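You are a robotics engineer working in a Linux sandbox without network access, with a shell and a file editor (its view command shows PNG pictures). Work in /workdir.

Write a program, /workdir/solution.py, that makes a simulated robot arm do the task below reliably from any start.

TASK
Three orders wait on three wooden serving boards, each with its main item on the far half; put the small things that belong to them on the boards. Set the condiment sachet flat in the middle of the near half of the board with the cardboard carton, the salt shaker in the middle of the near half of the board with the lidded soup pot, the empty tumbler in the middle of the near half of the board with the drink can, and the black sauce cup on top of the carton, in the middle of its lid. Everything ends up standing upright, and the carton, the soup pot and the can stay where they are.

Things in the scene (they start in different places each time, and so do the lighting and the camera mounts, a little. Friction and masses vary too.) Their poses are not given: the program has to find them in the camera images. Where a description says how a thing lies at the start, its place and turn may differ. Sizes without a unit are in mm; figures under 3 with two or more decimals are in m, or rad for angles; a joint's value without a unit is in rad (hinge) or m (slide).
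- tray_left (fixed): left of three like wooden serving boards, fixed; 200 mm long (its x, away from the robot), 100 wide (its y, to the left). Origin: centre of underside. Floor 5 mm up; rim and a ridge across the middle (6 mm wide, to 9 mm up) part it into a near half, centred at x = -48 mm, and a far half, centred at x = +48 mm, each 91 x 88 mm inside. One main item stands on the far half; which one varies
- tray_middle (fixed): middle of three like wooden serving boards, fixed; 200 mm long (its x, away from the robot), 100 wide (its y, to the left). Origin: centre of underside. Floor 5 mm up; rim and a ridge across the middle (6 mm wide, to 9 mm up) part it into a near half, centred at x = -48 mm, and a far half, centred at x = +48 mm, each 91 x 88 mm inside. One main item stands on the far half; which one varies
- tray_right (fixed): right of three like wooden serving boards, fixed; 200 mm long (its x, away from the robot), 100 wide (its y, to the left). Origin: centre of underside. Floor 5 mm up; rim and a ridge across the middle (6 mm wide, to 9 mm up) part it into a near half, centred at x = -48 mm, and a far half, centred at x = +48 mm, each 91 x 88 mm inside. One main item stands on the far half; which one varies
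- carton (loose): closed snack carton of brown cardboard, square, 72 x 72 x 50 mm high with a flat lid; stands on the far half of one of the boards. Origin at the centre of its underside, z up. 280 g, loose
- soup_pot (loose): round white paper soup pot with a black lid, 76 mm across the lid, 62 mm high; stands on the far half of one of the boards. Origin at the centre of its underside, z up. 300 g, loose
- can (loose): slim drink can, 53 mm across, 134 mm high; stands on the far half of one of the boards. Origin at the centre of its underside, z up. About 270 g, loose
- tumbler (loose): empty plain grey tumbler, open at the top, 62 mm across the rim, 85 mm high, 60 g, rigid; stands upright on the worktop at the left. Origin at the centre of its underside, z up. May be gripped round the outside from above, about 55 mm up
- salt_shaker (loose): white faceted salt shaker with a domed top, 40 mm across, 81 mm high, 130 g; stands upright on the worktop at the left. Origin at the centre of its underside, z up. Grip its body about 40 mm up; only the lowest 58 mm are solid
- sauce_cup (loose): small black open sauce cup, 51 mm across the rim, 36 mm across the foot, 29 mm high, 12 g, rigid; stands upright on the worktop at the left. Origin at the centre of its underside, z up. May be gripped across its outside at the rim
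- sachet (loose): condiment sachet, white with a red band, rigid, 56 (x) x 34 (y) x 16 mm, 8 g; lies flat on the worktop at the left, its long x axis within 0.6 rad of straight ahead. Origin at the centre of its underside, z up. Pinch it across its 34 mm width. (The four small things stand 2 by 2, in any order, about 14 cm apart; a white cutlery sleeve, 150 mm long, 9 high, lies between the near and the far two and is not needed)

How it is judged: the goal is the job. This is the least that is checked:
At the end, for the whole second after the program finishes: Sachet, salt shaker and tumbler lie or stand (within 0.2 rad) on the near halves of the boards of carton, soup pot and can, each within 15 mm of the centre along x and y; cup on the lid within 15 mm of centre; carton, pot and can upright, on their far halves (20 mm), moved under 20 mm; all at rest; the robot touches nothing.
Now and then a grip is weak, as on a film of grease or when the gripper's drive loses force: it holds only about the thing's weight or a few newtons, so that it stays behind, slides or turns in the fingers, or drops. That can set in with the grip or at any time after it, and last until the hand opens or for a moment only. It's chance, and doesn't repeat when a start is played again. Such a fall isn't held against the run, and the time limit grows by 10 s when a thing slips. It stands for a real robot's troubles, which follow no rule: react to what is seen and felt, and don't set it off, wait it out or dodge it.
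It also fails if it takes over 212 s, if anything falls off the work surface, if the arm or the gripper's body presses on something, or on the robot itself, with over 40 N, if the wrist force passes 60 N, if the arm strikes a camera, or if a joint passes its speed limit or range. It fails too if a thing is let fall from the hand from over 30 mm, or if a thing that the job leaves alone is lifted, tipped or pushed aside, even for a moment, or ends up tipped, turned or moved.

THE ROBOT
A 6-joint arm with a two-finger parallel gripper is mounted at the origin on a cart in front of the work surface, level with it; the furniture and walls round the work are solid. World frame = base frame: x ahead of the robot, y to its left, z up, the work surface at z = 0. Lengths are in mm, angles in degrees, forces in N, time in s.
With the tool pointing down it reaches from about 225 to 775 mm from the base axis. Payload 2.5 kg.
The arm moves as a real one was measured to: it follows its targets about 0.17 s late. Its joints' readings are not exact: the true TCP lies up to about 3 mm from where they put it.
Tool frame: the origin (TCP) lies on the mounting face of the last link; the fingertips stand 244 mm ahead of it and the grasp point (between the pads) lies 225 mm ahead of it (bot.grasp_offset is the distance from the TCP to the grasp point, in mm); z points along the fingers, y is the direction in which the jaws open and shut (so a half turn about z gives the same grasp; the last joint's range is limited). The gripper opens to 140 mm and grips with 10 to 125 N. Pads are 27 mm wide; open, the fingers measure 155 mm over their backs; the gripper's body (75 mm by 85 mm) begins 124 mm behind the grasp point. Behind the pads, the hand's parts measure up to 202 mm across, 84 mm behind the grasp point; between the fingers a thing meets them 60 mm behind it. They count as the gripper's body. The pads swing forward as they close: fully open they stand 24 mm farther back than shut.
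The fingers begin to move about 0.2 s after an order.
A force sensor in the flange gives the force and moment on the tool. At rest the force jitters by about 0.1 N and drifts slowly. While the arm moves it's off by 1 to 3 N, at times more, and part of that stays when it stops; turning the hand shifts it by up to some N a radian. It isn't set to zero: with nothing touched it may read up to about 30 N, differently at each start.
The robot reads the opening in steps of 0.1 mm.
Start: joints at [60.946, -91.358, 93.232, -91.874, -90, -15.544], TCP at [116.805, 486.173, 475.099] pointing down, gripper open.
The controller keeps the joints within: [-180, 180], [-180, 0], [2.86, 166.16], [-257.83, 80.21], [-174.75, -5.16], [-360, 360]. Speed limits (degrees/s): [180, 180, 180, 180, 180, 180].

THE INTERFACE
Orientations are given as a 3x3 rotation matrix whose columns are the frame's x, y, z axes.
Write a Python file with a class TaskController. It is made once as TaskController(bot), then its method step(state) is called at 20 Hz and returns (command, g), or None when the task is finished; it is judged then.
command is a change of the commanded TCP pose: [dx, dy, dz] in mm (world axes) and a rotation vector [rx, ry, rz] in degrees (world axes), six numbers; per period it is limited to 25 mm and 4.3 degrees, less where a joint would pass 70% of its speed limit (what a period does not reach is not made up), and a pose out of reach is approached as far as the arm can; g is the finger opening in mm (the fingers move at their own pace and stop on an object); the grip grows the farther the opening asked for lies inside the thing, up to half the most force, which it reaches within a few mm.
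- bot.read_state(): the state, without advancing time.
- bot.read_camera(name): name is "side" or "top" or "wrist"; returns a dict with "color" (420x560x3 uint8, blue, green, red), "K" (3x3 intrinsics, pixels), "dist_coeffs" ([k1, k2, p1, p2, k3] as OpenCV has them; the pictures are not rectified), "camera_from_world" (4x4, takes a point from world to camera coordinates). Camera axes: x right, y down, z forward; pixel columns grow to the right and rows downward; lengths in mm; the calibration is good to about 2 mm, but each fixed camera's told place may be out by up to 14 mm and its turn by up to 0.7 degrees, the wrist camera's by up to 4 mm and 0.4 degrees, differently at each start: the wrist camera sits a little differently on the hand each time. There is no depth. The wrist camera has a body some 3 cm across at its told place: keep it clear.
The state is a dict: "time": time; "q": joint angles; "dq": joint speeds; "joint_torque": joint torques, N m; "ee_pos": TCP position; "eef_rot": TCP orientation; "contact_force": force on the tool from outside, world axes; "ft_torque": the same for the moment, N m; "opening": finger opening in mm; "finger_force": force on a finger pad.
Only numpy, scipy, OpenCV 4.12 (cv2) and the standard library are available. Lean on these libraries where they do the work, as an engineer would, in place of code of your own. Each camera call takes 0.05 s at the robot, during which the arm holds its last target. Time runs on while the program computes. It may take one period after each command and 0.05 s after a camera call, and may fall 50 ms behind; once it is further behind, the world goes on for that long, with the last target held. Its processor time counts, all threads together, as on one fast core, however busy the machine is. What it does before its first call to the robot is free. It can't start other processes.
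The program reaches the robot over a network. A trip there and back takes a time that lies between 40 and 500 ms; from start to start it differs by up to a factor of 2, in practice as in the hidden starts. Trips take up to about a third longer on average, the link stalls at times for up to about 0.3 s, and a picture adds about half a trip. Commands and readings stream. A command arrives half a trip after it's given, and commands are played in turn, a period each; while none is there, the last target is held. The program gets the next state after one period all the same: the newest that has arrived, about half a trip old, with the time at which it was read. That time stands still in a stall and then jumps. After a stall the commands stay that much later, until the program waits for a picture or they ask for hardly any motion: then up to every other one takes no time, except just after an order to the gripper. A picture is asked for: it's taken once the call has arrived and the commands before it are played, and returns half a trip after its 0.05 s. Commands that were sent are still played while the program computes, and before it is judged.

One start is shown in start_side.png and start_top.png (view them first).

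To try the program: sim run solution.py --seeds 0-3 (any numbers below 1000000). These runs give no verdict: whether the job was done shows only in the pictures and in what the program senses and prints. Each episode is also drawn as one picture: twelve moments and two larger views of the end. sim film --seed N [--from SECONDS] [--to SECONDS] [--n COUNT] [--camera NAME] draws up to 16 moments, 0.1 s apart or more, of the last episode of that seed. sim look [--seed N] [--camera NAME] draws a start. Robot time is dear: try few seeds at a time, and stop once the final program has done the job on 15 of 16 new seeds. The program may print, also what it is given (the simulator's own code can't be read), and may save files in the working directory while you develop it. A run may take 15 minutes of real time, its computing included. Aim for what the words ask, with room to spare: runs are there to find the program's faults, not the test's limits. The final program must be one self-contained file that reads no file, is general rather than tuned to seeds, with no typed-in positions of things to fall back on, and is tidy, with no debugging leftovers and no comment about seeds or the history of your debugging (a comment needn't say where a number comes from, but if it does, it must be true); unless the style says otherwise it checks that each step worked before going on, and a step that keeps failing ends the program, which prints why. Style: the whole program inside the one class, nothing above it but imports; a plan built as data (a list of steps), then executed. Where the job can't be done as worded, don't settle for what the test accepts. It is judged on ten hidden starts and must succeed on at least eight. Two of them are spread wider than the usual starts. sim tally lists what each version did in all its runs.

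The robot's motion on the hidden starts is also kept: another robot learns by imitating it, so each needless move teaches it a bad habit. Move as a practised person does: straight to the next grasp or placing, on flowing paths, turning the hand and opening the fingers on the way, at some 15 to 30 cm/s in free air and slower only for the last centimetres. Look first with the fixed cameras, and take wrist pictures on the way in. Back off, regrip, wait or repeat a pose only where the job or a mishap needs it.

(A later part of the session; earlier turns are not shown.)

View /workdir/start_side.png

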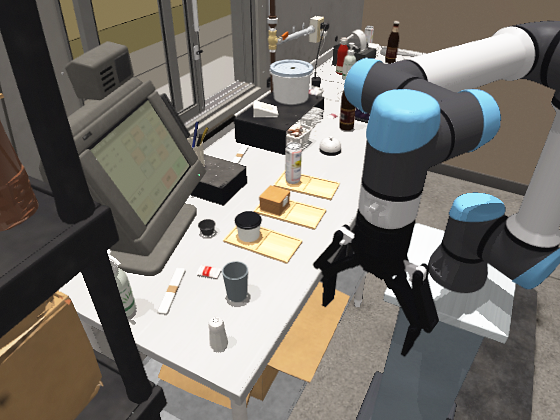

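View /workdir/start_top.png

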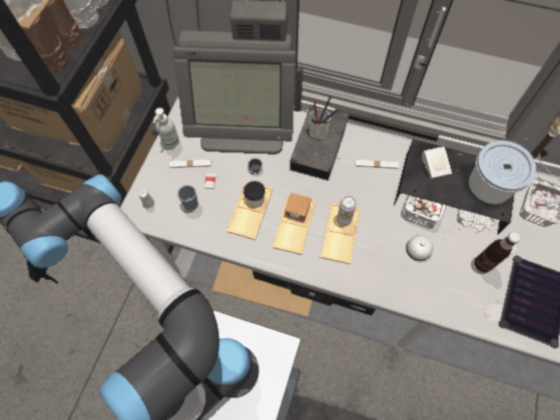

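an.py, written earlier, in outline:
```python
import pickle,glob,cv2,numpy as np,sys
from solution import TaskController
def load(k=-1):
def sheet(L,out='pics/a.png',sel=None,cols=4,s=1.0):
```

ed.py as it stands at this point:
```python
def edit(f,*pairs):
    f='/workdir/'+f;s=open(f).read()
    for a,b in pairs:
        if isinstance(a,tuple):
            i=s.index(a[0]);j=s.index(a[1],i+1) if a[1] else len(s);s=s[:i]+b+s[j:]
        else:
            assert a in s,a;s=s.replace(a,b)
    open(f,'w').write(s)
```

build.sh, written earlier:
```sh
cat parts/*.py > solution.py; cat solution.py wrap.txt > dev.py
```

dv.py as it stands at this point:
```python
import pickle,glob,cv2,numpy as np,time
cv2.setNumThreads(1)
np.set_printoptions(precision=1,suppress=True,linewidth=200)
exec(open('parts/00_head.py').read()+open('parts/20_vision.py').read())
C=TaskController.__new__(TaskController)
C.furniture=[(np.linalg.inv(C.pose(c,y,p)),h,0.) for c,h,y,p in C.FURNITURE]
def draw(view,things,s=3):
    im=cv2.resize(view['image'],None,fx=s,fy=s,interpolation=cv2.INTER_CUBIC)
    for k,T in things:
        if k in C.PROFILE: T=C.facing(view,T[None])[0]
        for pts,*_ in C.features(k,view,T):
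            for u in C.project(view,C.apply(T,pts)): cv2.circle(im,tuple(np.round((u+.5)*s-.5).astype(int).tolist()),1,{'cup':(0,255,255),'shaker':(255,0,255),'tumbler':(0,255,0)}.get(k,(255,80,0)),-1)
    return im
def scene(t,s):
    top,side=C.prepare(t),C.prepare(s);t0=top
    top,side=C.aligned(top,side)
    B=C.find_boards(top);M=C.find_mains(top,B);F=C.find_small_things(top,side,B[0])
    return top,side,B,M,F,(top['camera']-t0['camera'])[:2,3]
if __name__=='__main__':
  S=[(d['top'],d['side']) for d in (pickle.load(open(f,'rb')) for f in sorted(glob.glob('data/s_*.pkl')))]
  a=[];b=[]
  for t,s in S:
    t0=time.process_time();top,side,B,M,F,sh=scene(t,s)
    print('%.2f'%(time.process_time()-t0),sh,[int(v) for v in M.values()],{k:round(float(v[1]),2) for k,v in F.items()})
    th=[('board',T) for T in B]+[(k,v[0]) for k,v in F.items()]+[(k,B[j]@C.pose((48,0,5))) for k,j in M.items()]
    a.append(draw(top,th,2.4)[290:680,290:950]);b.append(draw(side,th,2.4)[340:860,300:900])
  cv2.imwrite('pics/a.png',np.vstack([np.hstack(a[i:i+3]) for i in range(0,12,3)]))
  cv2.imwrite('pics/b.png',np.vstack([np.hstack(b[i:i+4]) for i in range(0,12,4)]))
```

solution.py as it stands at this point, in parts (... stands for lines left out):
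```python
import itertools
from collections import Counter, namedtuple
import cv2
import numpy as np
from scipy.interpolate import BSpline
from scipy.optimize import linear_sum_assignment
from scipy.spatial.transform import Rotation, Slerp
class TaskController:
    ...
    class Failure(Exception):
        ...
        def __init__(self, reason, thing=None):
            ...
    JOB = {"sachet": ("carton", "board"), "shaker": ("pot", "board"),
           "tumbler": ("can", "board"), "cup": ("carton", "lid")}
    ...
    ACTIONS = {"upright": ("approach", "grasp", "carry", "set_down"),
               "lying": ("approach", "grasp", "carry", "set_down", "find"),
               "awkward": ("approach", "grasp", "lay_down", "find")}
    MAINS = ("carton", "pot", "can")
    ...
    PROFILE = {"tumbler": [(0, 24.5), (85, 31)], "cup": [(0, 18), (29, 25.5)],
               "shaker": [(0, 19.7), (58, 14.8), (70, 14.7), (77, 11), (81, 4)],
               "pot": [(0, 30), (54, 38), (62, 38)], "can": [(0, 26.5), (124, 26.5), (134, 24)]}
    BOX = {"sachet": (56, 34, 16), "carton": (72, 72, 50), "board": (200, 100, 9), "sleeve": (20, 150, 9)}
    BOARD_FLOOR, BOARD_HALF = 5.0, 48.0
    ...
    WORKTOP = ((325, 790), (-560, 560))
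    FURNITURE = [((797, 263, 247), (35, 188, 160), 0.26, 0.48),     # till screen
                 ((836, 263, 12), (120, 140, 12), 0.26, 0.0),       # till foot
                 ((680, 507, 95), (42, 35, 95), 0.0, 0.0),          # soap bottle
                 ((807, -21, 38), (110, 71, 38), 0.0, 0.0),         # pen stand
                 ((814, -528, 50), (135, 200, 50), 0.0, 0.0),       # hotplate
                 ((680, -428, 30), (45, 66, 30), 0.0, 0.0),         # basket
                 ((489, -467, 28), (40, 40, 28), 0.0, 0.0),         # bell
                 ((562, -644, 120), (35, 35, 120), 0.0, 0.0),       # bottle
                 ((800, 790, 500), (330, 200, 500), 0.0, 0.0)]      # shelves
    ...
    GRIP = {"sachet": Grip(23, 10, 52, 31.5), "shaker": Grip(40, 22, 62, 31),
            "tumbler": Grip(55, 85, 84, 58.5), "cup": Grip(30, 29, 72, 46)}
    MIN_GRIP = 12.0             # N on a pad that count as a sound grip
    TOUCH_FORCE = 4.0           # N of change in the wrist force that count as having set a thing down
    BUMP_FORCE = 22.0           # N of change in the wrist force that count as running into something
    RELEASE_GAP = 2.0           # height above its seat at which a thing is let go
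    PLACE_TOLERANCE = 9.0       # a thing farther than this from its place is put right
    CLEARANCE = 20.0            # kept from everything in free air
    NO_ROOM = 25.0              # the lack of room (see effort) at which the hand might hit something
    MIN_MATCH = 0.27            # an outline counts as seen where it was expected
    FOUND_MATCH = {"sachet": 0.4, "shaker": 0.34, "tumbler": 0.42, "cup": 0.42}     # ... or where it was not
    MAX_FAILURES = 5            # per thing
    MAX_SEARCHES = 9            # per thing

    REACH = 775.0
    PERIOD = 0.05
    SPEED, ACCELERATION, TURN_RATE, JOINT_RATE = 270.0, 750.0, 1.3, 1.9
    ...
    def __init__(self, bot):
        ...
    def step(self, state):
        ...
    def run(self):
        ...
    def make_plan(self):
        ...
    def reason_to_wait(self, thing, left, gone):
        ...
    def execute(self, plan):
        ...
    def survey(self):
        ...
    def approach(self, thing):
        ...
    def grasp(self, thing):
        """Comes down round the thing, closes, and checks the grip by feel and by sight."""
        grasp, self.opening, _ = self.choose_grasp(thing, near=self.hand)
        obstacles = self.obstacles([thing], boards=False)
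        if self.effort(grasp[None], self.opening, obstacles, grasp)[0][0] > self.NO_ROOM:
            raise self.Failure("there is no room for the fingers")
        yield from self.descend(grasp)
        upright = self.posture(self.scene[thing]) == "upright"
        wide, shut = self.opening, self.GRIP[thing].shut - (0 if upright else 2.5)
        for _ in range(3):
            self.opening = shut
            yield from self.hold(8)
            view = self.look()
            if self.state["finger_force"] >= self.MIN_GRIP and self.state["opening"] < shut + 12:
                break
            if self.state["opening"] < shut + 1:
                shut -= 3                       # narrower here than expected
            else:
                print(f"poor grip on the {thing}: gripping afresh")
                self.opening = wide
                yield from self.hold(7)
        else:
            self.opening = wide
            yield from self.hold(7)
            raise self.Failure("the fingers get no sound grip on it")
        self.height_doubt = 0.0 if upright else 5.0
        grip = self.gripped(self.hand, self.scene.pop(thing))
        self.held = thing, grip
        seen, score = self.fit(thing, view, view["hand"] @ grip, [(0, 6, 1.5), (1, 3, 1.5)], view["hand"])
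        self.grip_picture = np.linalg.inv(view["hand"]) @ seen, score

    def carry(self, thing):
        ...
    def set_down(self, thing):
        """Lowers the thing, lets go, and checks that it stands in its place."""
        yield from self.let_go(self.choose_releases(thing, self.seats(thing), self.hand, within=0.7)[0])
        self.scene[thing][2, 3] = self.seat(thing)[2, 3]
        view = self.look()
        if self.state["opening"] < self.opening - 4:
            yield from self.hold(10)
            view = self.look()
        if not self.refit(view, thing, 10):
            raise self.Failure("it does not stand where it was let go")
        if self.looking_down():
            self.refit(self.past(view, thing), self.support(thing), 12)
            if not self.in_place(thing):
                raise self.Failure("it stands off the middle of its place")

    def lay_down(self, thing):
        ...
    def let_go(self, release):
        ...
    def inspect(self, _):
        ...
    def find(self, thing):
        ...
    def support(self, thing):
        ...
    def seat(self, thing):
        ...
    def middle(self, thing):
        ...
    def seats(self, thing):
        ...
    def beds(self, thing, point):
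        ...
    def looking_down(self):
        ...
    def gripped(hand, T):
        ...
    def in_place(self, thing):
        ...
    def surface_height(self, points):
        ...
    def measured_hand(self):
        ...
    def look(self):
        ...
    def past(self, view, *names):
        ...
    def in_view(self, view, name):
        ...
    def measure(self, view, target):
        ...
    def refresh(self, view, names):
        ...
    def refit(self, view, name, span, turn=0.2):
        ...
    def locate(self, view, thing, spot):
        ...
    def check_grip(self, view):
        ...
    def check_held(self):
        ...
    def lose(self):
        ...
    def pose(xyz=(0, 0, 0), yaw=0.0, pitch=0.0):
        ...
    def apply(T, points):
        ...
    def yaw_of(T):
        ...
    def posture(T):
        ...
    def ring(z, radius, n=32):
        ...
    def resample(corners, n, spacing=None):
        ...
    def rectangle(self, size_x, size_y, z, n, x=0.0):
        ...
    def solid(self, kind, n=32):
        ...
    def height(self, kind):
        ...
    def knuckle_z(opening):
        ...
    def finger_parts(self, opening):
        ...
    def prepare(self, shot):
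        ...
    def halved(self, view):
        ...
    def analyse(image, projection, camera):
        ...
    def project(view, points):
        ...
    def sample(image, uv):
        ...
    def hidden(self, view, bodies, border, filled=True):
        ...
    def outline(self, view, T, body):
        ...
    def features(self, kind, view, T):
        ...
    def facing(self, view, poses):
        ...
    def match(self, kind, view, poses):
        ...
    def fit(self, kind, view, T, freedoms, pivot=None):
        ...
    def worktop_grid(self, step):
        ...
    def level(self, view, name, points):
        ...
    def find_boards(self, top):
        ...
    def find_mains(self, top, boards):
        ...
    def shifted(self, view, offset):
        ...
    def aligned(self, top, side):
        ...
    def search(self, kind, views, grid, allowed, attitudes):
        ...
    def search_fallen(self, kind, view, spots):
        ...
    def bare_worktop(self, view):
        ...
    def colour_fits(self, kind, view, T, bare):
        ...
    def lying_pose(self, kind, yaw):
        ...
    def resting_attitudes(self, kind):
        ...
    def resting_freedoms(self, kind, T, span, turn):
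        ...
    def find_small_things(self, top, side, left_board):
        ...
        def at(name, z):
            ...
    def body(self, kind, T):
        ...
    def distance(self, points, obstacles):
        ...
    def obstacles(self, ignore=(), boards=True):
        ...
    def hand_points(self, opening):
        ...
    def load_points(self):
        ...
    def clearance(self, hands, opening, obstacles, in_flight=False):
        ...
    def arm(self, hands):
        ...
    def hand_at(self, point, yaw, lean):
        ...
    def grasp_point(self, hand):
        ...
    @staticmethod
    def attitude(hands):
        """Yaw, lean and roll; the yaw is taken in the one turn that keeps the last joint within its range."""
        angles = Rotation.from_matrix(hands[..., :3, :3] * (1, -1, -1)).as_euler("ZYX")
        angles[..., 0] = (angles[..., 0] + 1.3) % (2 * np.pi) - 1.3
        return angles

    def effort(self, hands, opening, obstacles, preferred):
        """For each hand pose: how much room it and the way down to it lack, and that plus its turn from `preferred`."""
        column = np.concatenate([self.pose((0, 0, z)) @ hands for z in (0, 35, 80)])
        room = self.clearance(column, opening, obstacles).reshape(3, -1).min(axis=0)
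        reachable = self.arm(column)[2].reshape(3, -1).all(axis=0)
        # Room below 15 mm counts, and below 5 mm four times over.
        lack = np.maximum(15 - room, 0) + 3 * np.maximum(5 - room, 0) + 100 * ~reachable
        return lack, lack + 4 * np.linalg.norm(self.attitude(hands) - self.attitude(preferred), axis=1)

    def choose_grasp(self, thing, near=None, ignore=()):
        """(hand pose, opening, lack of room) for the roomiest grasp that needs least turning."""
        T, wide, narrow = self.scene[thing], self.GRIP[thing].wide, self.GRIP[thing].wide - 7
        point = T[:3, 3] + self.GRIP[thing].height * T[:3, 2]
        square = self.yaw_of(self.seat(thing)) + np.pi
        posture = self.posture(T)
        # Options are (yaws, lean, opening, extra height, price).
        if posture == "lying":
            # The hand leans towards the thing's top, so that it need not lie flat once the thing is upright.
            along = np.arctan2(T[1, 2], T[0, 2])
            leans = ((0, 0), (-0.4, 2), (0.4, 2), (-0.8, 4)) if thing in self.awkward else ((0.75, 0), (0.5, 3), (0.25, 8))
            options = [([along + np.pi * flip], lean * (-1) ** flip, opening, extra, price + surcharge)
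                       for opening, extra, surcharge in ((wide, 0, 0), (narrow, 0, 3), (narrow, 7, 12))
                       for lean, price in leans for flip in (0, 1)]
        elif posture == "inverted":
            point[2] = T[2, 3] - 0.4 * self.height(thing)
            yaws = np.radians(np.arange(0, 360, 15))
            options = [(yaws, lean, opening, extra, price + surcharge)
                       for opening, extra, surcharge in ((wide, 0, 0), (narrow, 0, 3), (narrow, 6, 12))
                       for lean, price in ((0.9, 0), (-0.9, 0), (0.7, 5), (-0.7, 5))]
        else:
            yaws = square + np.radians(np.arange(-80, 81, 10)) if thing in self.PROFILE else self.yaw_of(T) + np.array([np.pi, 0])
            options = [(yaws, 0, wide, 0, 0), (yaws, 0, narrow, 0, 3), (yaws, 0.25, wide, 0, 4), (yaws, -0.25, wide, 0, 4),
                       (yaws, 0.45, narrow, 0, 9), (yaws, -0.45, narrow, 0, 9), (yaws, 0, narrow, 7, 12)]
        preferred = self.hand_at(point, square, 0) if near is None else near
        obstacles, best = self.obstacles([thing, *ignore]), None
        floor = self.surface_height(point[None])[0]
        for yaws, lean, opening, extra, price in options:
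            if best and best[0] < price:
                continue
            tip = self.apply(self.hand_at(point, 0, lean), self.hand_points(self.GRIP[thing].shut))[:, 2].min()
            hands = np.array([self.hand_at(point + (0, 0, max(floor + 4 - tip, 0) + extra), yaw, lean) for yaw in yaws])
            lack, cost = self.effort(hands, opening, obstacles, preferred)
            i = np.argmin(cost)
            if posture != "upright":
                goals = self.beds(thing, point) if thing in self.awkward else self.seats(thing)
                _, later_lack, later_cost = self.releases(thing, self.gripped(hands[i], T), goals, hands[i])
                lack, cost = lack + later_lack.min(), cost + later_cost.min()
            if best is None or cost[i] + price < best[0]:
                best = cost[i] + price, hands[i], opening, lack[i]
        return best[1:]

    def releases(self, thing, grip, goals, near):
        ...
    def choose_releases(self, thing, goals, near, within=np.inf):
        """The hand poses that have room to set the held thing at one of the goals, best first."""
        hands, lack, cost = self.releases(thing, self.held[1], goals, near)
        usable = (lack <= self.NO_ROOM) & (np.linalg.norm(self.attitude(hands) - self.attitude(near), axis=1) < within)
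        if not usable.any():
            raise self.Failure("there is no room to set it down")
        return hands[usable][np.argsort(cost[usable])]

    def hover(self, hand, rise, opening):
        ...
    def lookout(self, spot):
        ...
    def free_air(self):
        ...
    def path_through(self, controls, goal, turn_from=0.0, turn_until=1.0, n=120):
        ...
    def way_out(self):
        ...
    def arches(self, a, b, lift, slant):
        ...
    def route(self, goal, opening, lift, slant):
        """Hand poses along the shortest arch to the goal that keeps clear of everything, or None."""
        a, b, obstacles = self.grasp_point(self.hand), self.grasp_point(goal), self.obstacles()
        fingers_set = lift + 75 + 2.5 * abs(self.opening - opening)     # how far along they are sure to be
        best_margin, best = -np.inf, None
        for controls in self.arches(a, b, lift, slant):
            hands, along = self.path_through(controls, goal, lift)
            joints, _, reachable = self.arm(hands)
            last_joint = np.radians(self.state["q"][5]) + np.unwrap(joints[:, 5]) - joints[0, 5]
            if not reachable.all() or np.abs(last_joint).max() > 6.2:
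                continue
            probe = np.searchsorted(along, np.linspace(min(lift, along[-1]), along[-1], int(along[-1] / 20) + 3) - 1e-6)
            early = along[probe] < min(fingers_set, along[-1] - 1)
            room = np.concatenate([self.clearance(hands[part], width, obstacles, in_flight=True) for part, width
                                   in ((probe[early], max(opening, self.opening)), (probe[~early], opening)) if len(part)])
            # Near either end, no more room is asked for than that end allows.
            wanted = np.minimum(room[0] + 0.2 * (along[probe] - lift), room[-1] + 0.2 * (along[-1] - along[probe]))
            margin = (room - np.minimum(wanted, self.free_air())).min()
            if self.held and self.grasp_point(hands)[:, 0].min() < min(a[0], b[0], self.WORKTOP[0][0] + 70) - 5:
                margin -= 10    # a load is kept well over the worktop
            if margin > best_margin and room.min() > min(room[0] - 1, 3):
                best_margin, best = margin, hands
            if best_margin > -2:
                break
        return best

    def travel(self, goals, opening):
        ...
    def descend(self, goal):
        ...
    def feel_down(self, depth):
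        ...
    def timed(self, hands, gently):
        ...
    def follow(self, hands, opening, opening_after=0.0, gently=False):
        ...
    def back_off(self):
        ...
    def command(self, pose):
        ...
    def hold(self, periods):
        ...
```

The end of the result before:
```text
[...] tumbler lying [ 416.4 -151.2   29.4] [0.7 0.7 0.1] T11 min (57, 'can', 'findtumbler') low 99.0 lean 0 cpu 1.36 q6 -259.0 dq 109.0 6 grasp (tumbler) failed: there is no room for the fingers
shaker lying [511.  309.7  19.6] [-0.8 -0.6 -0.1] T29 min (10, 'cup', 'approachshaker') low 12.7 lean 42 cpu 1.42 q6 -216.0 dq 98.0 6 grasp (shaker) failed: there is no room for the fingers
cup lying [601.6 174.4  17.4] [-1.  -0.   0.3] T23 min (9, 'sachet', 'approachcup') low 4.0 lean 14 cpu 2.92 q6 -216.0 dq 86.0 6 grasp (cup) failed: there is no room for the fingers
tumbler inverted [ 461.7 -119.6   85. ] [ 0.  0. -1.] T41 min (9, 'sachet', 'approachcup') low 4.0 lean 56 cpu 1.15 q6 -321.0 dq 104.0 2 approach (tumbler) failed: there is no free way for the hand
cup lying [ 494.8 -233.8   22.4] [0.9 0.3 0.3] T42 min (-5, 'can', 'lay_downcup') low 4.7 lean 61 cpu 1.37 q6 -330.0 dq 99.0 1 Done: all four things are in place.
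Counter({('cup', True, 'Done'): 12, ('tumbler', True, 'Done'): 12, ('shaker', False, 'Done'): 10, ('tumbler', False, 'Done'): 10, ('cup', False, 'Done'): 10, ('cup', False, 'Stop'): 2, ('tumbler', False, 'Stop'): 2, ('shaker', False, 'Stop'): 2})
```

```bash
cd /workdir && OMP_NUM_THREADS=1 python3 - <<'E'
from an import *
L=load('data/i_21473228823.pkl')
for i,p in enumerate(L['pics']): print(i,p['stage'],'%.1f open %.1f ff %.1f'%(p['state']['time'],p['state']['opening'],p['state']['finger_force']))
n=len(L['pics']);sheet(L,sel=range(n-13,n-1),cols=4,s=.8)
E
```

View /workdir/pics/a.png

```text
0 None 0.4 open 140.0 ff 0.0
1 None 0.9 open 140.0 ff 0.0
2 None 1.4 open 140.0 ff 0.0
3 ('approach', 'shaker') 4.2 open 62.0 ff 0.0
4 ('grasp', 'shaker') 6.2 open 32.8 ff 47.1
5 ('find', 'shaker') 8.8 open 120.0 ff 0.0
6 ('approach', 'shaker') 11.6 open 62.0 ff 0.0
7 ('grasp', 'shaker') 13.8 open 32.5 ff 40.6
8 ('carry', 'shaker') 16.8 open 32.5 ff 39.9
9 ('set_down', 'shaker') 18.4 open 62.0 ff 0.0
10 ('approach', 'tumbler') 22.1 open 84.0 ff 0.0
11 ('grasp', 'tumbler') 24.0 open 59.3 ff 24.1
12 ('carry', 'tumbler') 26.9 open 59.3 ff 24.2
13 ('set_down', 'tumbler') 28.4 open 84.0 ff 0.0
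14 ('approach', 'cup') 31.4 open 72.0 ff 0.0
15 ('grasp', 'cup') 33.2 open 47.1 ff 30.4
16 ('carry', 'cup') 35.3 open 47.1 ff 30.3
17 ('set_down', 'cup') 36.9 open 72.0 ff 0.0
18 ('approach', 'sachet') 38.9 open 45.0 ff 0.0
19 ('grasp', 'sachet') 40.7 open 32.4 ff 25.2
20 ('find', 'sachet') 44.5 open 120.0 ff 0.0
21 ('approach', 'sachet') 47.3 open 45.0 ff 0.0
22 ('grasp', 'sachet') 49.3 open 32.4 ff 24.3
23 ('carry', 'sachet') 52.0 open 32.4 ff 24.1
24 ('set_down', 'sachet') 55.9 open 52.0 ff 0.0
25 ('find', 'sachet') 59.5 open 120.0 ff 0.0
26 ('inspect', None) 61.3 open 120.0 ff 0.0
27 ('end',) 61.9 open 120.0 ff 0.0
```

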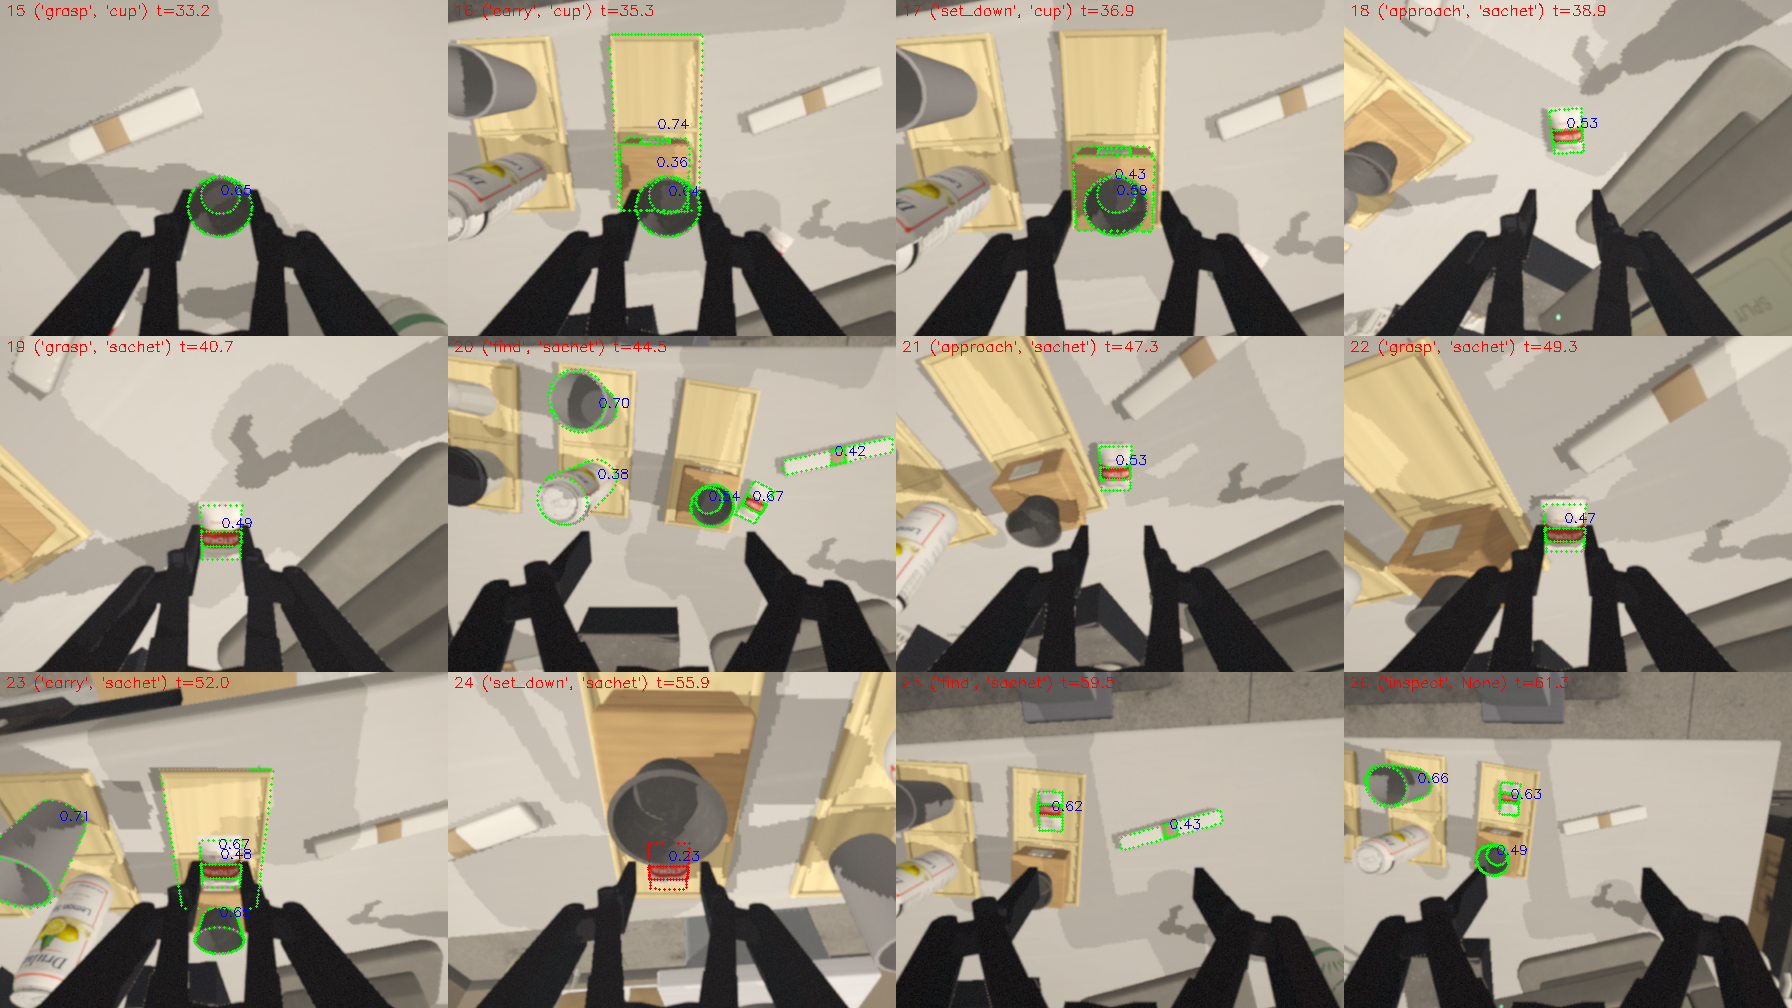

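```bash
cd /workdir && OMP_NUM_THREADS=1 python3 - <<'E'
from an import *
L=load('data/i_21473228823.pkl')
trace(L,6.0,7.6,2)
c=C;c.mount=L['mount']
p=L['pics'][23];c.scene=dict(L['pics'][24]['scene']);c.scene.pop('sachet');c.held=p['held'];c.hand=p['hand'];c.opening=31.5
for sc in (p['scene'],c.scene):
    c.scene=sc
    h,l,cost=c.releases('sachet',c.held[1],c.seats('sachet'),c.hand);print(np.degrees(c.attitude(h)),l,cost,c.grasp_point(h))
    for k,v in c.scene.items():
        if 'board' not in k: print('  ',k,v[:3,3],c.clearance(h,52,[c.body(k,v)]))
print(c.held[1])
E
```

```text
6.24 ('carry', 'shaker') [373.8 326.5 265.6] cmdz 268.8 g 31.0 open 32.8 ff 47.1 [-14.5   7.6   7.1]
6.34 ('carry', 'shaker') [373.8 326.5 265.6] cmdz 279.9 g 31.0 open 32.8 ff 47.1 [-14.5   7.4   7. ]
6.45 ('carry', 'shaker') [373.8 326.5 265.6] cmdz 296.2 g 31.0 open 32.8 ff 47.1 [-14.5   7.6   7.1]
6.54 ('carry', 'shaker') [373.8 326.5 265.6] cmdz 306.5 g 31.0 open 32.8 ff 47.1 [-14.6   7.5   7.1]
6.64 ('carry', 'shaker') [373.8 326.5 265.9] cmdz 310.7 g 31.0 open 32.8 ff 46.2 [-13.6   8.1   3.5]
6.75 ('carry', 'shaker') [373.7 326.5 269.7] cmdz 311.8 g 31.0 open 32.3 ff 33.3 [-13.3   8.2   0.8]
6.85 ('carry', 'shaker') [373.8 326.2 279.1] cmdz 312.1 g 31.0 open 31.8 ff 18.6 [-13.2   9.3  -0.4]
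6.93 ('carry', 'shaker') [373.9 323.6 289.8] cmdz 312.1 g 31.0 open 31.2 ff 4.5 [-12.8   8.8  -0.1]
7.05 ('carry', 'shaker') [374.3 311.9 302.2] cmdz 312.1 g 31.0 open 31.0 ff 0.0 [-12.8   9.7  -1. ]
7.06 ('carry', 'shaker') [374.3 310.6 302.8] cmdz 312.1 g 31.0 open 31.0 ff 0.0 [-12.6   9.6  -0.6]
7.06 ('find', 'shaker') [374.3 310.6 302.8] cmdz 315.4 g 31.0 open 31.0 ff 0.0 [-12.6   9.6  -0.6]
7.35 ('find', 'shaker') [376.3 244.2 311.8] cmdz 325.2 g 31.0 open 31.0 ff 0.0 [-13.2   4.8  -1.1]
7.44 ('find', 'shaker') [376.3 231.  312.1] cmdz 341.9 g 120.0 open 31.0 ff 0.0 [-13.1   7.1  -1.6]
7.54 ('find', 'shaker') [376.3 223.3 312.2] cmdz 365.4 g 120.0 open 31.0 ff 0.0 [-13.    9.8  -1.9]
[[171.3  25.8  -0. ]
 [ -8.7  25.8   0. ]] [0. 0.] [ 0.  12.6] [[421.8 101.6  33.4]
 [421.8 101.6  33.4]]
   carton [514.7  86.5   5. ] [37.9 26.8]
   pot [ 487.8 -226.6    5. ] [252.4 228.8]
   can [494.7 -63.4   5. ] [115.3  67.6]
   sleeve [465.6 273.6   0. ] [72.5 72.9]
   shaker [ 394.2 -212.1    5. ] [240.2 237.3]
   tumbler [399.1 -54.8   5. ] [71.8 71.4]
   cup [515.6  90.2  55. ] [61.1 28.9]
[[171.   25.8   0. ]
 [ -9.   25.8   0. ]] [100.   0.] [100.   12.6] [[418.9 101.5  33.4]
 [418.9 101.5  33.4]]
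   carton [514.7  86.5   5. ] [40.9 28.9]
   pot [ 487.8 -226.6    5. ] [253.4 228.6]
   can [494.7 -63.4   5. ] [116.4  67.4]
   sleeve [465.6 273.6   0. ] [73.8 74.3]
   shaker [ 394.2 -212.1    5. ] [240.2 236.6]
   tumbler [399.4 -58.6   5. ] [75.6 73.9]
   cup [518.2  87.4  55. ] [66.5 33.1]
[[ -0.9   0.   -0.4  11.5]
 [  0.    1.    0.    0. ]
 [  0.4   0.   -0.9 248.8]
 [  0.    0.    0.    1. ]]
```

```bash
cd /workdir && python3 - <<'E'
from ed import edit
edit('parts/10_exec.py',
('''            raise self.Failure("there is no room for the fingers")
''','''            raise self.Failure("there is no room for the fingers")
        if self.turn_between(grasp, self.hand) > self.LINE_UP_TURN:
            yield from self.travel([self.hover(grasp, 80, self.opening)], self.opening)
'''),
("self.hand, within=0.7)","self.hand, self.LINE_UP_TURN)"),
)
edit('parts/00_head.py',
("    MIN_MATCH =","    LINE_UP_TURN = 0.7          # the most that the hand turns while it comes down\n    MIN_MATCH ="))
edit('parts/30_motion.py',
("    def effort(self",'''    def turn_between(self, hands, hand):
        return np.linalg.norm(self.attitude(hands) - self.attitude(hand), axis=-1)

    def effort(self'''),
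("np.linalg.norm(self.attitude(hands) - self.attitude(preferred), axis=1)","self.turn_between(hands, preferred)"),
("np.linalg.norm(self.attitude(hands) - self.attitude(near), axis=1)","self.turn_between(hands, near)"),
('''        """The hand poses that have room to set the held thing at one of the goals, best first."""''',
'''        """The hand poses, turned less than `within` from `near`, that can set the held thing on a goal; best first."""'''),
)
E
sh build.sh; awk 'length>120{print FILENAME":"FNR": "$0}' parts/*.py; python3 -m pyflakes solution.py 2>&1 | head; for m in $(grep -oP '^\s+def \K\w+' solution.py); do n=$(grep -cw $m solution.py); [ $n -lt 2 ] && echo unused $m; done; for m in $(grep -oP '^    \K[A-Z_]+(?= =|,)' solution.py); do n=$(grep -cw $m solution.py); [ $n -lt 2 ] && echo unused $m; done
```

```text
parts/10_exec.py:63:         hemmed_in = self.choose_grasp(thing, ignore=gone)[2] - self.choose_grasp(thing, ignore=gone + left)[2] if others else 0
parts/10_exec.py:67:         """Runs the steps. One that fails with the thing in hand is tried again; else the thing is sought and the plan remade."""
parts/10_exec.py:161:         yield from self.travel((self.hover(hand, 40 + self.height_doubt, self.opening) for hand in releases), self.opening)
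parts/10_exec.py:390:         fits = [self.fit(thing, view, hand @ self.pose((0, 0, slide)) @ contact @ self.pose(pitch=turn) @ np.linalg.inv(contact) @ before,
parts/20_vision.py:197:             uvw = (PT.reshape(-1, 4) @ np.c_[points, np.ones(len(points))].T.astype(np.float32)).reshape(len(poses), 3, -1)
parts/30_motion.py:21:         return self.apply(grip, np.vstack([self.rectangle(*self.BOX[thing][:2], z, 16) for z in (0, self.height(thing))]))
parts/30_motion.py:91:             leans = ((0, 0), (-0.4, 2), (0.4, 2), (-0.8, 4)) if thing in self.awkward else ((0.75, 0), (0.5, 3), (0.25, 8))
parts/30_motion.py:102:             yaws = square + np.radians(np.arange(-80, 81, 10)) if thing in self.PROFILE else self.yaw_of(T) + np.array([np.pi, 0])
parts/30_motion.py:103:             options = [(yaws, 0, wide, 0, 0), (yaws, 0, narrow, 0, 3), (yaws, 0.25, wide, 0, 4), (yaws, -0.25, wide, 0, 4),
parts/30_motion.py:224:                                    in ((probe[early], max(opening, self.opening)), (probe[~early], opening)) if len(part)])
```

```bash
cd /workdir && python3 - <<'E'
from ed import edit
edit('parts/10_exec.py',
('''        hemmed_in = self.choose_grasp(thing, ignore=gone)[2] - self.choose_grasp(thing, ignore=gone + left)[2] if others else 0
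        return 5000 * seat_taken + 40 * max(hemmed_in, 0)
''','''        lack_now, lack_alone = (self.choose_grasp(thing, ignore=names)[2] for names in (gone, gone + left))
        return 5000 * seat_taken + 40 * max(lack_now - lack_alone, 0)
'''),
('''        """Runs the steps. One that fails with the thing in hand is tried again; else the thing is sought and the plan remade."""''',
'''        """Runs the steps.

        One that fails with the thing in hand is tried again; else the thing is sought and the plan remade.
        """'''),
('''        yield from self.travel((self.hover(hand, 40 + self.height_doubt, self.opening) for hand in releases), self.opening)
''','''        rise = 40 + self.height_doubt
        yield from self.travel((self.hover(hand, rise, self.opening) for hand in releases), self.opening)
'''),
('''        fits = [self.fit(thing, view, hand @ self.pose((0, 0, slide)) @ contact @ self.pose(pitch=turn) @ np.linalg.inv(contact) @ before,
                         [(0, 4, 2), (2, slide, 3), (4, 0.12, 0.06)], hand @ self.pose((0, 0, slide)) @ contact)
''','''        pivot = hand @ self.pose((0, 0, slide)) @ contact
        fits = [self.fit(thing, view, pivot @ self.pose(pitch=turn) @ np.linalg.inv(contact) @ before,
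                         [(0, 4, 2), (2, slide, 3), (4, 0.12, 0.06)], pivot)
'''))
edit('parts/20_vision.py',
('''            uvw = (PT.reshape(-1, 4) @ np.c_[points, np.ones(len(points))].T.astype(np.float32)).reshape(len(poses), 3, -1)
''','''            homogeneous = np.c_[points, np.ones(len(points))].T.astype(np.float32)
            uvw = (PT.reshape(-1, 4) @ homogeneous).reshape(len(poses), 3, -1)
'''))
edit('parts/30_motion.py',
('''        return self.apply(grip, np.vstack([self.rectangle(*self.BOX[thing][:2], z, 16) for z in (0, self.height(thing))]))
''','''        size_x, size_y, height = self.BOX[thing]
        return self.apply(grip, np.vstack([self.rectangle(size_x, size_y, z, 16) for z in (0, height)]))
'''),
('''            leans = ((0, 0), (-0.4, 2), (0.4, 2), (-0.8, 4)) if thing in self.awkward else ((0.75, 0), (0.5, 3), (0.25, 8))
''','''            leans = (((0, 0), (-0.4, 2), (0.4, 2), (-0.8, 4)) if thing in self.awkward
                     else ((0.75, 0), (0.5, 3), (0.25, 8)))
'''),
(('''            yaws = square + np.radians(np.arange(-80''','''        preferred = '''),
'''            yaws = (square + np.radians(np.arange(-80, 81, 10)) if thing in self.PROFILE
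                    else self.yaw_of(T) + np.array([np.pi, 0]))
            options = [(yaws, 0, wide, 0, 0), (yaws, 0, narrow, 0, 3),
                       (yaws, 0.25, wide, 0, 4), (yaws, -0.25, wide, 0, 4),
                       (yaws, 0.45, narrow, 0, 9), (yaws, -0.45, narrow, 0, 9), (yaws, 0, narrow, 7, 12)]
'''),
(('''            room = np.concatenate([self.clearance(hands[part]''','''            # Near either end'''),
'''            stretches = (probe[early], max(opening, self.opening)), (probe[~early], opening)
            room = np.concatenate([self.clearance(hands[part], width, obstacles, in_flight=True)
                                   for part, width in stretches if len(part)])
'''))
E
sh build.sh; awk 'length>120{print FILENAME":"FNR": "$0}' parts/*.py; (OMP_NUM_THREADS=1 python3 fake3.py 9 60 > /tmp/a.txt 2>&1 &  OMP_NUM_THREADS=1 python3 fake2.py 4 > /tmp/b.txt 2>&1 & OMP_NUM_THREADS=1 python3 fake.py > /tmp/c.txt 2>&1; wait); cat /tmp/a.txt; tail -1 /tmp/b.txt; grep -v Done /tmp/c.txt | cut -c1-110; sed -n 112,300p solution.py
```

```text
1 T28 min (9, 'sachet', 'approachcup') low 4.7 lean 14 cpu 1.00 1 Done: all four things are in place. {'pot': [546.0, 111.0], 'car': [541.0, -52.0], 'can': [566.0, -215.0], 'sle': [525.0, 325.0], 'sac': [522.0, 514.0], 'sha': [647.0, 343.0], 'tum': [433.0, 415.0], 'cup': [397.0, 185.0]}
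Counter({(False, 'Done'): 60}) 28.118333333333336 34.050000000000004
Counter({('shaker', False, 'Done'): 12, ('tumbler', True, 'Done'): 12, ('tumbler', False, 'Done'): 11, ('cup', False, 'Done'): 11, ('cup', True, 'Done'): 11, ('tumbler', False, 'Stop'): 1, ('cup', True, 'Stop'): 1, ('cup', False, 'Stop'): 1})
0.6 27.9 [13.5  3. ] [581, 130, 38, 25, 107, 81, 31, 31, 24] [54, 10, 31, 15, 10, 8, 42, 3, 4, 10, 19, 38, 10,
-0.4 27.9 [13.5  3.5] [534, 40, 29, 31, 36, 29, 26, 26] [105, 11, 43, 20, 11, 10, 43, 38, 11, 10, 19, 15, 10, 
-3.1 31.9 [13.5  3.4] [576, 101, 24, 56, 23, 226, 48, 154, 83, 40, 24] [97, 11, 30, 20, 11, 8, 31, 3, 4, 10, 5
-0.1 27.5 [13.4  3.3] [601, 33, 31, 22, 50, 53, 37, 147, 23, 66, 20] [52, 11, 28, 20, 11, 10, 43, 15, 10, 8, 2
-0.5 27.8 [13.4  3.7] [713, 26, 148, 24, 37, 20, 45, 83, 247, 74, 22, 49] [26, 11, 29, 20, 11, 10, 21, 15, 10,
0.3 31.2 [13.5  3.7] [611, 25, 176, 22, 56, 134, 67, 90, 29, 33, 20, 23] [29, 10, 20, 15, 10, 8, 30, 3, 4, 11,
3.0 25.5 [13.5  2.7] [662, 28, 62, 23, 43, 43, 35, 45, 26, 43, 25, 35, 23, 57, 26] [91, 11, 23, 20, 11, 10, 54
-3.9 27.9 [13.5  3.6] [681, 22, 100, 26, 46, 24, 79, 28, 30, 26, 27] [100, 11, 30, 38, 10, 11, 46, 20, 11, 10,
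-2.4 27.1 [13.4  3.6] [676, 21, 29, 31, 21, 43, 23, 23, 26, 33] [100, 10, 41, 38, 11, 11, 34, 20, 11, 8, 42, 3
0.7 28.2 [13.4  3.1] [788, 35, 61, 51, 59, 51, 68, 29, 86, 32, 32] [54, 10, 17, 38, 11, 8, 24, 3, 3, 10, 31, 1
-3.1 30.3 [13.5  3.7] [747, 292, 24, 85, 24, 154, 48, 27, 50, 25, 48, 22, 50, 22, 24] [105, 10, 33, 15, 10, 8,
0.7 29.7 [13.5  3.7] [803, 24, 47, 23, 34, 58, 28, 42, 30, 31, 36, 21] [105, 11, 37, 20, 11, 10, 27, 15, 10, 9
        except self.Failure as failure:
            print(f"Stopped: {failure}")

    def make_plan(self):
        """The list of (action, thing) steps: the farthest board first, unless other things are in the way."""
        self.surprised = False
        plan = [("find", thing) for thing in sorted(self.missing)]
        left, gone = [thing for thing in self.JOB if not self.in_place(thing)], []
        self.awkward = set()
        for thing in left:
            posture = self.posture(self.scene[thing])
            if posture == "inverted" or (posture == "lying" and self.choose_grasp(thing, ignore=left)[2] > 22):
                self.awkward.add(thing)
        while left:
            thing = min(left, key=lambda t: self.reason_to_wait(t, left, gone) + self.seat(t)[1, 3])
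            case = "awkward" if thing in self.awkward else self.posture(self.scene[thing])
            plan += [(action, thing) for action in self.ACTIONS[case]]
            left.remove(thing)
            gone.append(thing)
        return plan + [("inspect", None)]

    def reason_to_wait(self, thing, left, gone):
        """How much the things still to be moved are in the way of grasping or of placing this one."""
        others = [self.body(other, self.scene[other]) for other in left if other != thing]
        seat_taken = self.distance(self.seat(thing)[None, :3, 3] + (0, 0, 15), others)[0] < 45
        lack_now, lack_alone = (self.choose_grasp(thing, ignore=names)[2] for names in (gone, gone + left))
        return 5000 * seat_taken + 40 * max(lack_now - lack_alone, 0)

    def execute(self, plan):
        """Runs the steps.

        One that fails with the thing in hand is tried again; else the thing is sought and the plan remade.
        """
        while plan:
            action, thing = plan.pop(0)
            try:
                yield from getattr(self, action)(thing)
                if action == "find" or self.surprised:
                    plan = self.make_plan()
            except self.Failure as failure:
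                thing = failure.thing or thing
                print(f"{action} ({thing}) failed: {failure}")
                self.failures[thing] += 1
                if thing is None or self.failures[thing] >= self.MAX_FAILURES:
                    raise self.Failure(f"{action} ({thing}) cannot be done: {failure}")
                if not self.held:
                    plan = [("find", thing)]
                elif action == "set_down":
                    plan = [("carry", thing), (action, thing)] + plan
                else:
                    plan = [(action, thing)] + plan

    # ------------------------------------------------------------------ steps

    def survey(self):
        """Finds everything, to a centimetre or two, with the fixed cameras; checks the wrist camera on the fingers."""
        top, side, wrist = (self.prepare(self.bot.read_camera(name)) for name in ("top", "side", "wrist"))
        self.mount = np.linalg.inv(self.hand) @ wrist["camera"]
        fingers, score = self.fit("fingers", wrist, self.hand, [(0, 8, 1), (1, 8, 1)], self.hand)
        if score > 0.15:
            self.mount_error = (np.linalg.inv(self.hand) @ fingers)[1, 3]
        top, side = self.aligned(top, side)
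        boards = self.find_boards(top)
        for main, index in self.find_mains(top, boards).items():
            self.scene[f"board of {main}"] = boards[index]
            self.scene[main] = boards[index] @ self.pose((self.BOARD_HALF, 0, self.BOARD_FLOOR))
        self.scene.update(self.find_small_things(top, side, boards[0]))

    def approach(self, thing):
        """Brings the opened hand over the thing and measures the thing from there."""
        grasp, opening, _ = self.choose_grasp(thing)
        top = self.apply(self.scene[thing], self.solid(thing))[:, 2].max()
        rise = max(top + 80, 110) - self.grasp_point(grasp)[2]
        yield from self.travel((self.hover(grasp, rise + extra, opening) for extra in (0, 60)), opening)
        view, expected = self.look(), self.scene[thing]
        if self.searches[thing]:
            # After a fall it may have rolled on, or have been misjudged from afar.
            spots = self.worktop_grid(4).reshape(-1, 3)
            spots = spots[np.linalg.norm((spots - self.middle(thing))[:, :2], axis=1) < 40]
            T, score = self.search_fallen(thing, view, spots) if len(spots) else (None, 0)
            seen = score > self.FOUND_MATCH[thing]
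            if seen:
                self.scene[thing], self.surprised = T, T[:3, 2] @ expected[:3, 2] < 0.7
        else:
            seen = self.measure(view, thing)
        if not seen:
            raise self.Failure("the wrist camera does not show it where it was expected")

    def grasp(self, thing):
        """Comes down round the thing, closes, and checks the grip by feel and by sight."""
        grasp, self.opening, _ = self.choose_grasp(thing, near=self.hand)
        obstacles = self.obstacles([thing], boards=False)
        if self.effort(grasp[None], self.opening, obstacles, grasp)[0][0] > self.NO_ROOM:
            raise self.Failure("there is no room for the fingers")
        if self.turn_between(grasp, self.hand) > self.LINE_UP_TURN:
            yield from self.travel([self.hover(grasp, 80, self.opening)], self.opening)
        yield from self.descend(grasp)
        upright = self.posture(self.scene[thing]) == "upright"
        wide, shut = self.opening, self.GRIP[thing].shut - (0 if upright else 2.5)
        for _ in range(3):
            self.opening = shut
            yield from self.hold(8)
            view = self.look()
            if self.state["finger_force"] >= self.MIN_GRIP and self.state["opening"] < shut + 12:
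                break
            if self.state["opening"] < shut + 1:
                shut -= 3                       # narrower here than expected
            else:
                print(f"poor grip on the {thing}: gripping afresh")
                self.opening = wide
                yield from self.hold(7)
        else:
            self.opening = wide
            yield from self.hold(7)
            raise self.Failure("the fingers get no sound grip on it")
        self.height_doubt = 0.0 if upright else 5.0
        grip = self.gripped(self.hand, self.scene.pop(thing))
        self.held = thing, grip
        seen, score = self.fit(thing, view, view["hand"] @ grip, [(0, 6, 1.5), (1, 3, 1.5)], view["hand"])
        self.grip_picture = np.linalg.inv(view["hand"]) @ seen, score

    def carry(self, thing):
        """Takes the thing to just above its place, and measures the grip and the place from there."""
        square = self.hand_at((0, 0, 0), self.yaw_of(self.seat(thing)) + np.pi, 0)
        gripped_from_above = self.held[1][2, 2] < -0.85
        releases = self.choose_releases(thing, self.seats(thing), square if gripped_from_above else self.hand)
        rise = 40 + self.height_doubt
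        yield from self.travel((self.hover(hand, rise, self.opening) for hand in releases), self.opening)
        view = self.look()
        self.check_grip(view)
        board = f"board of {self.JOB[thing][0]}"
        if self.looking_down():
            if not self.measure(view, board) and board not in self.seen_from:
                raise self.Failure(f"the wrist camera does not show the {board}")
            if self.support(thing) == "carton":
                self.refit(self.past(view, thing), "carton", 10)

    def set_down(self, thing):
        """Lowers the thing, lets go, and checks that it stands in its place."""
        yield from self.let_go(self.choose_releases(thing, self.seats(thing), self.hand, self.LINE_UP_TURN)[0])
        self.scene[thing][2, 3] = self.seat(thing)[2, 3]
        view = self.look()
        if self.state["opening"] < self.opening - 4:
            yield from self.hold(10)
            view = self.look()
        if not self.refit(view, thing, 10):
            raise self.Failure("it does not stand where it was let go")
        if self.looking_down():
            self.refit(self.past(view, thing), self.support(thing), 12)
            if not self.in_place(thing):
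                raise self.Failure("it stands off the middle of its place")

    def lay_down(self, thing):
        """Puts the thing on its side on a free part of the worktop, from where it can be stood up."""
        self.height_doubt = 0.0
        beds = self.beds(thing, self.grasp_point(self.hand))
        releases = self.choose_releases(thing, beds, self.hand)
        yield from self.travel((self.hover(hand, 35, self.opening) for hand in releases), self.opening)
        yield from self.let_go(self.pose((0, 0, 4)) @ self.choose_releases(thing, beds, self.hand, within=0.1)[0])
        yield from self.hold(4)

    def let_go(self, release):
        """Lowers the held thing to the release pose, by feel if its height is in doubt, and opens the fingers."""
        yield from self.descend(self.pose((0, 0, self.height_doubt)) @ release)
        if self.height_doubt:
            yield from self.feel_down(self.height_doubt + 8)
        (thing, grip), self.held = self.held, None
        self.scene[thing] = self.hand @ grip
        self.opening = self.GRIP[thing].wide
        yield from self.hold(7)

    def inspect(self, _):
        """Lifts the hand clear and checks everything that it can see from there."""
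        yield from self.travel((self.hover(self.hand, rise, self.opening) for rise in (110, 50)), self.opening)
        view = self.look()
        for thing in self.JOB:
            unseen = self.in_view(view, thing) and not self.refit(view, thing, 6)
            if unseen or not self.in_place(thing):
                raise self.Failure("it is no longer in its place", thing)

    def find(self, thing):
        """Looks for a thing that is not as it should be: near where it last was, then along the worktop."""
        self.missing.discard(thing)
        self.searches[thing] += 1
        if self.searches[thing] > self.MAX_SEARCHES:
            raise self.Failure("it will not stay upright in its place")
        last = self.middle(thing)
        stations = sorted(((520, y, 0) for y in (-280, 0, 280)), key=lambda spot: abs(spot[1] - last[1]))
        # From a little to one side, which way up it is shows better; a new try gets a new view.
```

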